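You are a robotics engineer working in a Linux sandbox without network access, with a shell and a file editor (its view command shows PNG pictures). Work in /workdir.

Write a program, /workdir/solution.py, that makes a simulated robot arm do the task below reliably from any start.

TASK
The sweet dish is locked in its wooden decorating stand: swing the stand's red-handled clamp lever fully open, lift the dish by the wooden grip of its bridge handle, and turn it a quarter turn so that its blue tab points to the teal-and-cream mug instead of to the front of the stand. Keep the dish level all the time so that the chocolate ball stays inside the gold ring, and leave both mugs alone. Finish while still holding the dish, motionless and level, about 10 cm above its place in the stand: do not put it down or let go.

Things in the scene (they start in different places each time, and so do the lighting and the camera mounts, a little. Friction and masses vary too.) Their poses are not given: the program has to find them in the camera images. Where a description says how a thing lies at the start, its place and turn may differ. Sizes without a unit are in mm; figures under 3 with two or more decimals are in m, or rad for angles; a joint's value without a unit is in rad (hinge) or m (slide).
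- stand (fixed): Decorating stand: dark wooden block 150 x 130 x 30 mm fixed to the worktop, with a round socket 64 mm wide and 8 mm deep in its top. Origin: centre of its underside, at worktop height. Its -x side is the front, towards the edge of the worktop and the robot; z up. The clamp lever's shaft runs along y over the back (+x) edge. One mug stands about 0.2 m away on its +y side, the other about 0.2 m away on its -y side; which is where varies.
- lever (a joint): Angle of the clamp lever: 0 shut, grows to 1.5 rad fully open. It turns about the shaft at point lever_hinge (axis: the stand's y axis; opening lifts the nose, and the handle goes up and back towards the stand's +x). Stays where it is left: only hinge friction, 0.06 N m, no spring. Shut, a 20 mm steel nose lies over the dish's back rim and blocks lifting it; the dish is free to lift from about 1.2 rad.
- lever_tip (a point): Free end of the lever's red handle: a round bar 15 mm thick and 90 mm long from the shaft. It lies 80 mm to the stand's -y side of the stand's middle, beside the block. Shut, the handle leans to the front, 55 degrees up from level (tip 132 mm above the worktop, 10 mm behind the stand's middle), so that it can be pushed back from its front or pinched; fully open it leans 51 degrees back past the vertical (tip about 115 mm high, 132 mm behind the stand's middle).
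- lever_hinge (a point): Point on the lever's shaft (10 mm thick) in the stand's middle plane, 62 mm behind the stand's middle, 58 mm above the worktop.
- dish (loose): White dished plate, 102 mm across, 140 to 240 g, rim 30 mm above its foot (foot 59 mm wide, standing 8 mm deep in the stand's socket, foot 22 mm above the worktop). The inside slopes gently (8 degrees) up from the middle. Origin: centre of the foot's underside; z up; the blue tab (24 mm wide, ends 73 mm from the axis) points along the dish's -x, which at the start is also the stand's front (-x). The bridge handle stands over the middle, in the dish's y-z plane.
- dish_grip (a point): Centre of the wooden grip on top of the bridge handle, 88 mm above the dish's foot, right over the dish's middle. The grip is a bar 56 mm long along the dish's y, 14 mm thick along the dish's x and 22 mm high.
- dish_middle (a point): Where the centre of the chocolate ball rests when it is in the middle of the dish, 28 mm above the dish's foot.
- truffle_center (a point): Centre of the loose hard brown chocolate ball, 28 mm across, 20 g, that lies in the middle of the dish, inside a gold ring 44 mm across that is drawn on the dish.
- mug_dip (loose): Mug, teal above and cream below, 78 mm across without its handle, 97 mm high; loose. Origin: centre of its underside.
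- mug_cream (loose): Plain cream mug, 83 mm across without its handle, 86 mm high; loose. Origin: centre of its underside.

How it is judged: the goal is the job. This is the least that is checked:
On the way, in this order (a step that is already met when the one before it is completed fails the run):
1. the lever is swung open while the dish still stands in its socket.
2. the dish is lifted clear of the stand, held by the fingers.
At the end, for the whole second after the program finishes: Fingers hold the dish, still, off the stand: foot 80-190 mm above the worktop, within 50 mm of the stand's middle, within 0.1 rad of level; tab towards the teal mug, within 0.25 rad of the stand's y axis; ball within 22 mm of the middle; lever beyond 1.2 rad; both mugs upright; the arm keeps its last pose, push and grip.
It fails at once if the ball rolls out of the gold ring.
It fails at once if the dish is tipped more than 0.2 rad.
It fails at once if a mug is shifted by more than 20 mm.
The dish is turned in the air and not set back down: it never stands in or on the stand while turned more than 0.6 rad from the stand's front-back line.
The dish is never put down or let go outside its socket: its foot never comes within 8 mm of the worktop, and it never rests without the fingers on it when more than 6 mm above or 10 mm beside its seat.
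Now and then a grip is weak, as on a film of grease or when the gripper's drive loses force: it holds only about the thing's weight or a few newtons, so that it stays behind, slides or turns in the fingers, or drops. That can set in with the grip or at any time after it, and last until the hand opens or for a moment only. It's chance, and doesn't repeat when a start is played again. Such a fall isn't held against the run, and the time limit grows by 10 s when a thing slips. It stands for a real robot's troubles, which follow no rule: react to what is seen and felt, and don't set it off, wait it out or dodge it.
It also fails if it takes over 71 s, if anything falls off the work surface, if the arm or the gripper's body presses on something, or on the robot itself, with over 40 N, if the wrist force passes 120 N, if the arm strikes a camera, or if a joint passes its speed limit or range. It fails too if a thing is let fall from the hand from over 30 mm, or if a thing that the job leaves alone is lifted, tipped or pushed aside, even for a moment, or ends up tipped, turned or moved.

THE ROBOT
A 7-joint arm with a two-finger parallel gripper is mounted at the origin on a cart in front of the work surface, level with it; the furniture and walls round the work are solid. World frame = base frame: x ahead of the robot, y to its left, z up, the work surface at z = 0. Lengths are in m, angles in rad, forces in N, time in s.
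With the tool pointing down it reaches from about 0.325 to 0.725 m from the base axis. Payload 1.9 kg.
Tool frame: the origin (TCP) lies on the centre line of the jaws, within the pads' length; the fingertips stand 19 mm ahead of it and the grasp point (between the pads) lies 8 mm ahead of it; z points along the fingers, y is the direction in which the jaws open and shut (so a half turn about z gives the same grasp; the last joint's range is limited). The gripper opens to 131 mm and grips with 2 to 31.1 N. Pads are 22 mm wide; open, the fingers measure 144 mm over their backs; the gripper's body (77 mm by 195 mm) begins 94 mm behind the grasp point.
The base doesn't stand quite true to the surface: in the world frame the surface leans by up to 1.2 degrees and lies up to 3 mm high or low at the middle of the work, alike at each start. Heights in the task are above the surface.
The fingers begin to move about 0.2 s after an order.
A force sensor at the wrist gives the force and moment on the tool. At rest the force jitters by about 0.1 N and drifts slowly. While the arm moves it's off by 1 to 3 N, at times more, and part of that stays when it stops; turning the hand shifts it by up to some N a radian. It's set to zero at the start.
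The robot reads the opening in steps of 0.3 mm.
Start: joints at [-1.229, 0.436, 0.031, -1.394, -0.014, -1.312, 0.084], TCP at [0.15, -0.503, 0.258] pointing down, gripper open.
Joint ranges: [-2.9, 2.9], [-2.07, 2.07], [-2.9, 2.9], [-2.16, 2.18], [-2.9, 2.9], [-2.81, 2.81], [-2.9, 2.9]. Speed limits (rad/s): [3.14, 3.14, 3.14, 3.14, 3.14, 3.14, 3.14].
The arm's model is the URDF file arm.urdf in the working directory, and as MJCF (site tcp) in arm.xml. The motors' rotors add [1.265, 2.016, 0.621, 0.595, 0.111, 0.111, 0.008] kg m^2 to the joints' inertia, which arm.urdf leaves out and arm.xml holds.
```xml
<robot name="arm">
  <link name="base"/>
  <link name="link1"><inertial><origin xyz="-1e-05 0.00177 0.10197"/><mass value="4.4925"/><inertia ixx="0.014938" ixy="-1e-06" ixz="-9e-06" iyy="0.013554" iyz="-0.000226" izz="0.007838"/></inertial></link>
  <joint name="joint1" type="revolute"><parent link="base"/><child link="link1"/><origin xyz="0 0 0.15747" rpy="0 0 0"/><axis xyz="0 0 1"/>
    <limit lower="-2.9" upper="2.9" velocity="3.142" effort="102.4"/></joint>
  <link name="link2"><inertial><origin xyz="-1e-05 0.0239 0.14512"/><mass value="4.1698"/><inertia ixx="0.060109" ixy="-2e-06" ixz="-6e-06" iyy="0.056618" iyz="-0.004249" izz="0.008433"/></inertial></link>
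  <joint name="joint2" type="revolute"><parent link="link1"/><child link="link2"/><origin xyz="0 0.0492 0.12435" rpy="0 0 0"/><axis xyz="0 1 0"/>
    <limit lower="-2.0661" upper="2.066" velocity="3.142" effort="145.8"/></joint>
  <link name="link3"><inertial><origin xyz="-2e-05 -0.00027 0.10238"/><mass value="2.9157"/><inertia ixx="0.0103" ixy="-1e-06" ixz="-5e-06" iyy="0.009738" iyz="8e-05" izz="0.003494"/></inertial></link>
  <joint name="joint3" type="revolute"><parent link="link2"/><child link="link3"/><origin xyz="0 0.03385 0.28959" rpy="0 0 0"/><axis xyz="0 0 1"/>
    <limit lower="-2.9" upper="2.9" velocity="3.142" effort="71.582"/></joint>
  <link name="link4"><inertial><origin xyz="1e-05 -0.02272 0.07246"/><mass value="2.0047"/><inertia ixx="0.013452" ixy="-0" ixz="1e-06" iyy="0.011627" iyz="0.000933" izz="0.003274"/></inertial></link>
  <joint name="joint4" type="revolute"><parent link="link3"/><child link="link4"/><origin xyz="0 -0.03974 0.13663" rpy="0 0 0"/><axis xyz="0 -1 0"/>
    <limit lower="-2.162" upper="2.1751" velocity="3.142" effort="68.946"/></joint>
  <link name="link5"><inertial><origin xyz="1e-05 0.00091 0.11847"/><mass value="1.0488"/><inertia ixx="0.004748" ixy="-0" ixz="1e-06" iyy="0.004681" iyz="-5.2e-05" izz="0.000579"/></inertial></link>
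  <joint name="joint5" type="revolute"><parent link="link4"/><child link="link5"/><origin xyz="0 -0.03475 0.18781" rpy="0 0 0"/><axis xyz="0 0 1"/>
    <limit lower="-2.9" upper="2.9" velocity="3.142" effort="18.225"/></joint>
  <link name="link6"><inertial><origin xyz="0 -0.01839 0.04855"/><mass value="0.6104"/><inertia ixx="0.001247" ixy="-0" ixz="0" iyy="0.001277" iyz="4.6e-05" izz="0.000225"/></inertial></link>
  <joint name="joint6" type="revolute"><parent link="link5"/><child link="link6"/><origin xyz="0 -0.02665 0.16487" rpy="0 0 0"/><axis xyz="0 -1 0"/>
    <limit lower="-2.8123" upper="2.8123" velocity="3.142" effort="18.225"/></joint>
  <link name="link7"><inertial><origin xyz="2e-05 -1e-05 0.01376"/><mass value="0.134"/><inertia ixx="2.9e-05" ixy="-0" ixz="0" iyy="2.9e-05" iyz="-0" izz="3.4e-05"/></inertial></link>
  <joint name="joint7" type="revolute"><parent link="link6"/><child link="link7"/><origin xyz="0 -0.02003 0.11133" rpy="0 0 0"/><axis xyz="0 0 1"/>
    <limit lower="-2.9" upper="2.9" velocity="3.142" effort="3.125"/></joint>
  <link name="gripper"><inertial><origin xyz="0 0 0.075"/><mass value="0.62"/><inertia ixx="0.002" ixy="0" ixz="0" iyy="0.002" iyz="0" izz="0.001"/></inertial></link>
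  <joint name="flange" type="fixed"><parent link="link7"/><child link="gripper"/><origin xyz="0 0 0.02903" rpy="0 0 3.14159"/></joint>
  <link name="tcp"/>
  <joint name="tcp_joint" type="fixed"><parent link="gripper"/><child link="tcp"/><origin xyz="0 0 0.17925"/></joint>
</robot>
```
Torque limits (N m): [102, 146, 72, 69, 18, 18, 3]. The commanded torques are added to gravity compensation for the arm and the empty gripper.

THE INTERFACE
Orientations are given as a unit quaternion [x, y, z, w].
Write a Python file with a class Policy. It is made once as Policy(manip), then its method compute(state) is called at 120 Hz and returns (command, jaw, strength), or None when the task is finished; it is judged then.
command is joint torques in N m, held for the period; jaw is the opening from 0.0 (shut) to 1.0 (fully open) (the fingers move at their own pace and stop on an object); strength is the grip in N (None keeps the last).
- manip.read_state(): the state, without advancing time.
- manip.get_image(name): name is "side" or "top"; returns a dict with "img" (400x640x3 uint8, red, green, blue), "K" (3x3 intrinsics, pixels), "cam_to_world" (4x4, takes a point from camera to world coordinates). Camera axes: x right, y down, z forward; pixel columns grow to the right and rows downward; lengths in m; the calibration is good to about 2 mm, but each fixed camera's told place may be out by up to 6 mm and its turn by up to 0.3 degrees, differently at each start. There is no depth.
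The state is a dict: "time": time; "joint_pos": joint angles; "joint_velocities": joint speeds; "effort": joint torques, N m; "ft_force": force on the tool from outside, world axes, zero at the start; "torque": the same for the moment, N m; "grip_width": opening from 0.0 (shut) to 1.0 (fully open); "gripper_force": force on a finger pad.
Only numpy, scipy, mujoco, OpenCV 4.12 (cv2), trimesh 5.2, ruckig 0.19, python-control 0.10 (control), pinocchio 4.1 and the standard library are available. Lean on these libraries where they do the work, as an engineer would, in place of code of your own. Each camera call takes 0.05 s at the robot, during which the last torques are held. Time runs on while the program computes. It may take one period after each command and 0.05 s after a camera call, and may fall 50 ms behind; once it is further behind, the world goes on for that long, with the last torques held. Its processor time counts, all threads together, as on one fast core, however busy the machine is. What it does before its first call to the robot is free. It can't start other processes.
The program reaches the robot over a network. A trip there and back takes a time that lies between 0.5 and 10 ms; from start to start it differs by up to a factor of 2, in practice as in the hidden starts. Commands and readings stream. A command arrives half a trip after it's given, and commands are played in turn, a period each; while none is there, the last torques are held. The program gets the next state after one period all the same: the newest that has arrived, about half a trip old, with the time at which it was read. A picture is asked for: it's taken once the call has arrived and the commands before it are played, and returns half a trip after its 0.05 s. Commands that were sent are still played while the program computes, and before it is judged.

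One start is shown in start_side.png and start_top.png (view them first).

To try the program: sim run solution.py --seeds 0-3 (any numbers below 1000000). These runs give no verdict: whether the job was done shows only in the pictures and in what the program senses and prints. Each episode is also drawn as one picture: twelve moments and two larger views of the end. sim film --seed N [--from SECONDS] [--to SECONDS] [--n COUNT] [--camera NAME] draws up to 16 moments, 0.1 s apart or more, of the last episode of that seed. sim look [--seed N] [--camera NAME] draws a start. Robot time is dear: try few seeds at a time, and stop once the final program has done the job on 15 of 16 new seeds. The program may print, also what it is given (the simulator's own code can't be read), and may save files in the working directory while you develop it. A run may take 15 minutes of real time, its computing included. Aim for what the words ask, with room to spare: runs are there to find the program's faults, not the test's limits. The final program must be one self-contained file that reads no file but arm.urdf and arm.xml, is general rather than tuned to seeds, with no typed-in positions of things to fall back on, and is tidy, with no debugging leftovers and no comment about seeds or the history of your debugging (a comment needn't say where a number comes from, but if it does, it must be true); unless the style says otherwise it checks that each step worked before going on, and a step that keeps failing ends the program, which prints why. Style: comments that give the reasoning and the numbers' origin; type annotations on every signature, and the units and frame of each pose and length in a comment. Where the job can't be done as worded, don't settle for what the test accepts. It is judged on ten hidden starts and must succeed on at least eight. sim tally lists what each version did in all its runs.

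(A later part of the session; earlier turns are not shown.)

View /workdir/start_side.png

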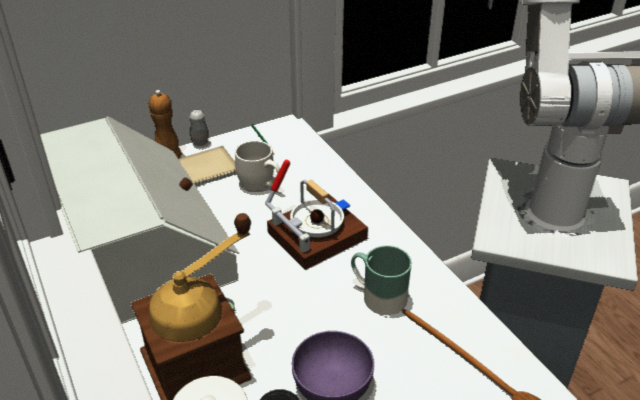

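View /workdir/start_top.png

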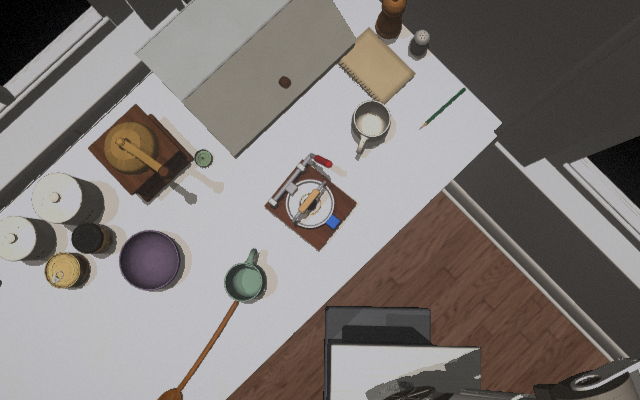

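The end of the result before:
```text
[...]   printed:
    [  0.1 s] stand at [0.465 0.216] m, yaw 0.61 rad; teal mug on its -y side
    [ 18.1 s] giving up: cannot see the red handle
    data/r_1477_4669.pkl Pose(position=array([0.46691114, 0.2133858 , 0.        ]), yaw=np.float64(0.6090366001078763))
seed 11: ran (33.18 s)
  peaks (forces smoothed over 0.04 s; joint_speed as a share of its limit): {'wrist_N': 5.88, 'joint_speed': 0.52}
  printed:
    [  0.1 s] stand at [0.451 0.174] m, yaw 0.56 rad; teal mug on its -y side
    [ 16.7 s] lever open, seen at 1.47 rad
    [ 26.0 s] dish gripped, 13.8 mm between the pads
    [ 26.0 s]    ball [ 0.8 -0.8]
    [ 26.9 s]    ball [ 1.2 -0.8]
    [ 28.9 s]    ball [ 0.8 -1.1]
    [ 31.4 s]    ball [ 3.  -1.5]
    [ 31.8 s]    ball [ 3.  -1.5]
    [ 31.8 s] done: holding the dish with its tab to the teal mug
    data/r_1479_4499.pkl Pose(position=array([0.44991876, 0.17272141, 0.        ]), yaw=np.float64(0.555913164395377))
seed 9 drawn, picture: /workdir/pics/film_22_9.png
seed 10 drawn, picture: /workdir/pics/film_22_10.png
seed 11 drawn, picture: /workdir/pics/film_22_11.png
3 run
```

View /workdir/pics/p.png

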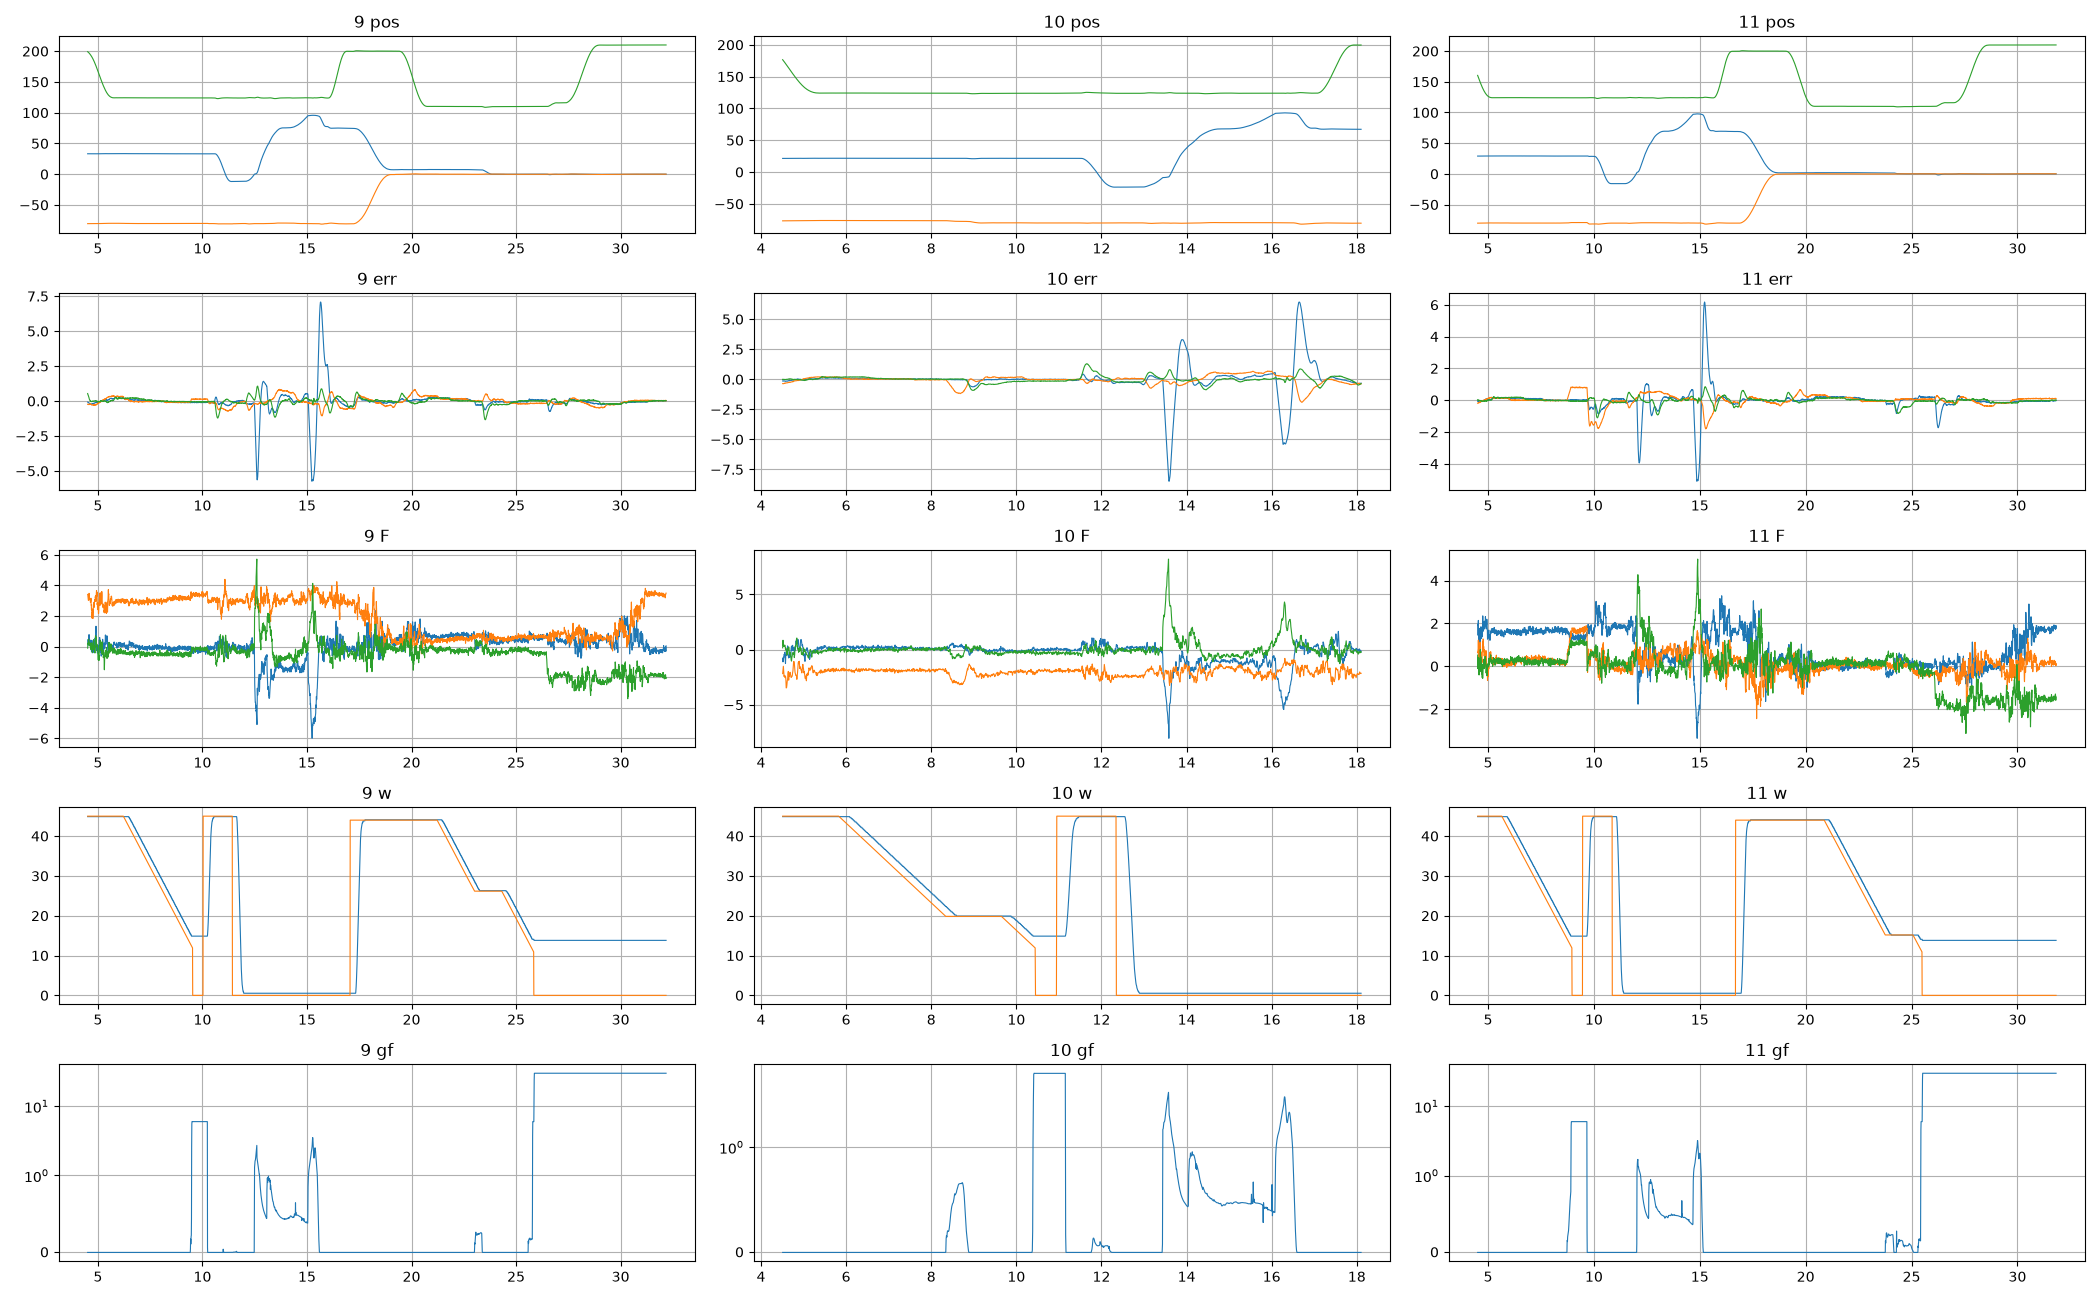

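```bash
cd /workdir; python3 - <<'E'
import pickle,numpy as np,solution as S,cv2
L,pics,(p,y)=pickle.load(open(f'data/run10.pkl','rb'));r=[]
for t,c,im,K,R,o,g in (pics[0],pics[1],pics[-1]):
    T=np.eye(4);T[:3,:3]=R;T[:3,3]=o;v=S.View(dict(img=im,K=K,cam_to_world=T),0);st=S.Pose(p,y)
    u,w=v.project(st.to_world(S.PIVOT)).astype(int);r.append(cv2.resize(im[w-80:w+80,u-80:u+80,::-1],None,fx=4,fy=4))
for rr in (.04,.05,.06,.07,.08):
    u,w=v.project(st.to_world(S.handle_point(1.48,rr))).round().astype(int);print(im[w,u],v.hsv[w,u])
cv2.imwrite('pics/m.png',np.hstack(r))
E
```

View /workdir/pics/m.png

```text
[131  76  67] [  4 125 131]
[131  74  64] [  4 130 131]
[128  70  61] [  4 133 128]
[127  70  60] [  4 135 127]
[127  68  58] [  4 139 127]
```

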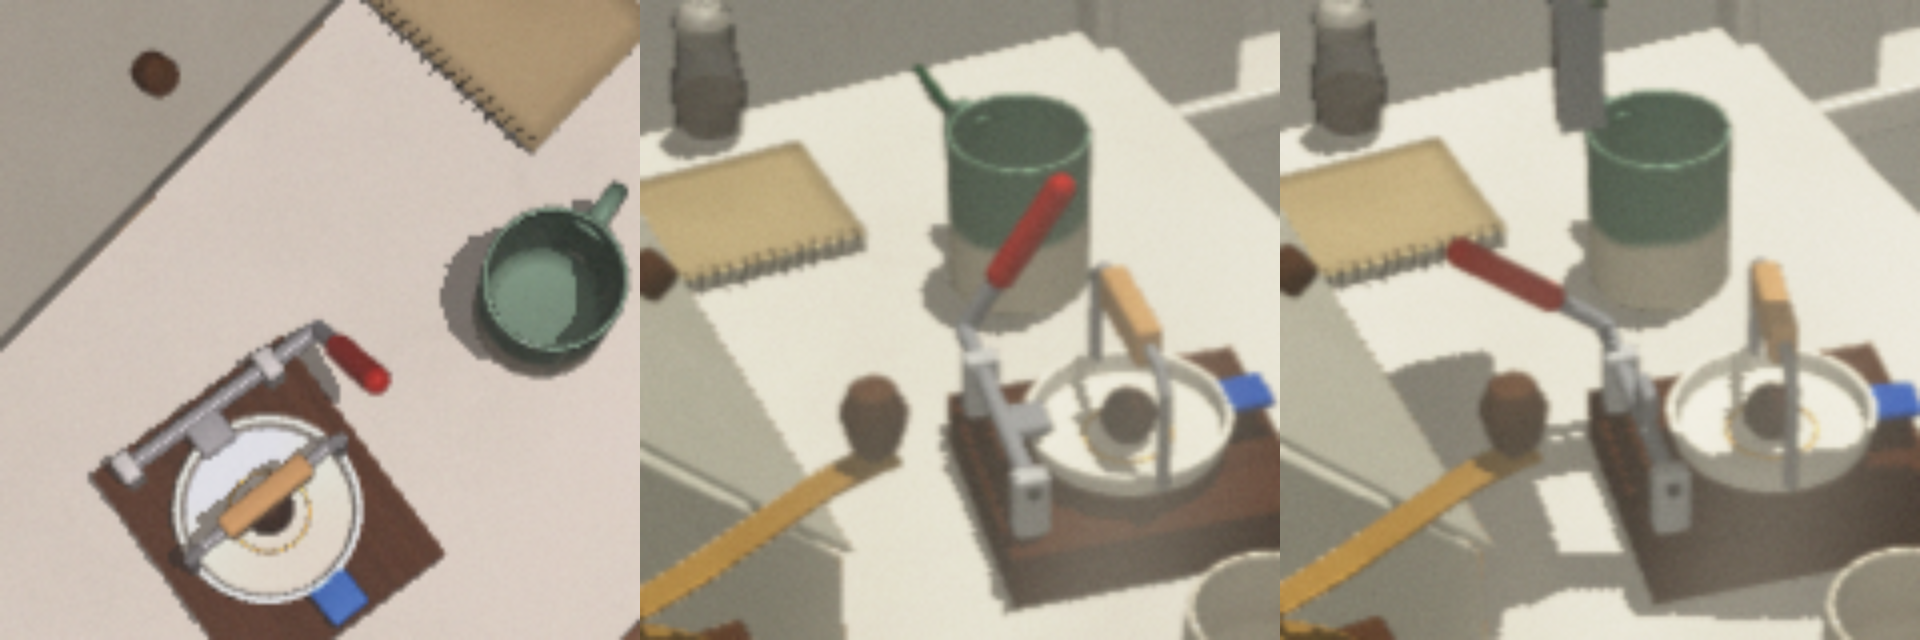

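```bash
cd /workdir; sim look --seed 10; time (for s in $(seq 12 58); do sim look --seed $s >/dev/null; done); ls pics | tail -8
```

```text
picture: /workdir/pics/look_1.png
look_48.png
look_5.png
look_6.png
look_7.png
look_8.png
look_9.png
m.png
p.png

real	2m19.619s
user	0m1.714s
sys	0m0.397s
```

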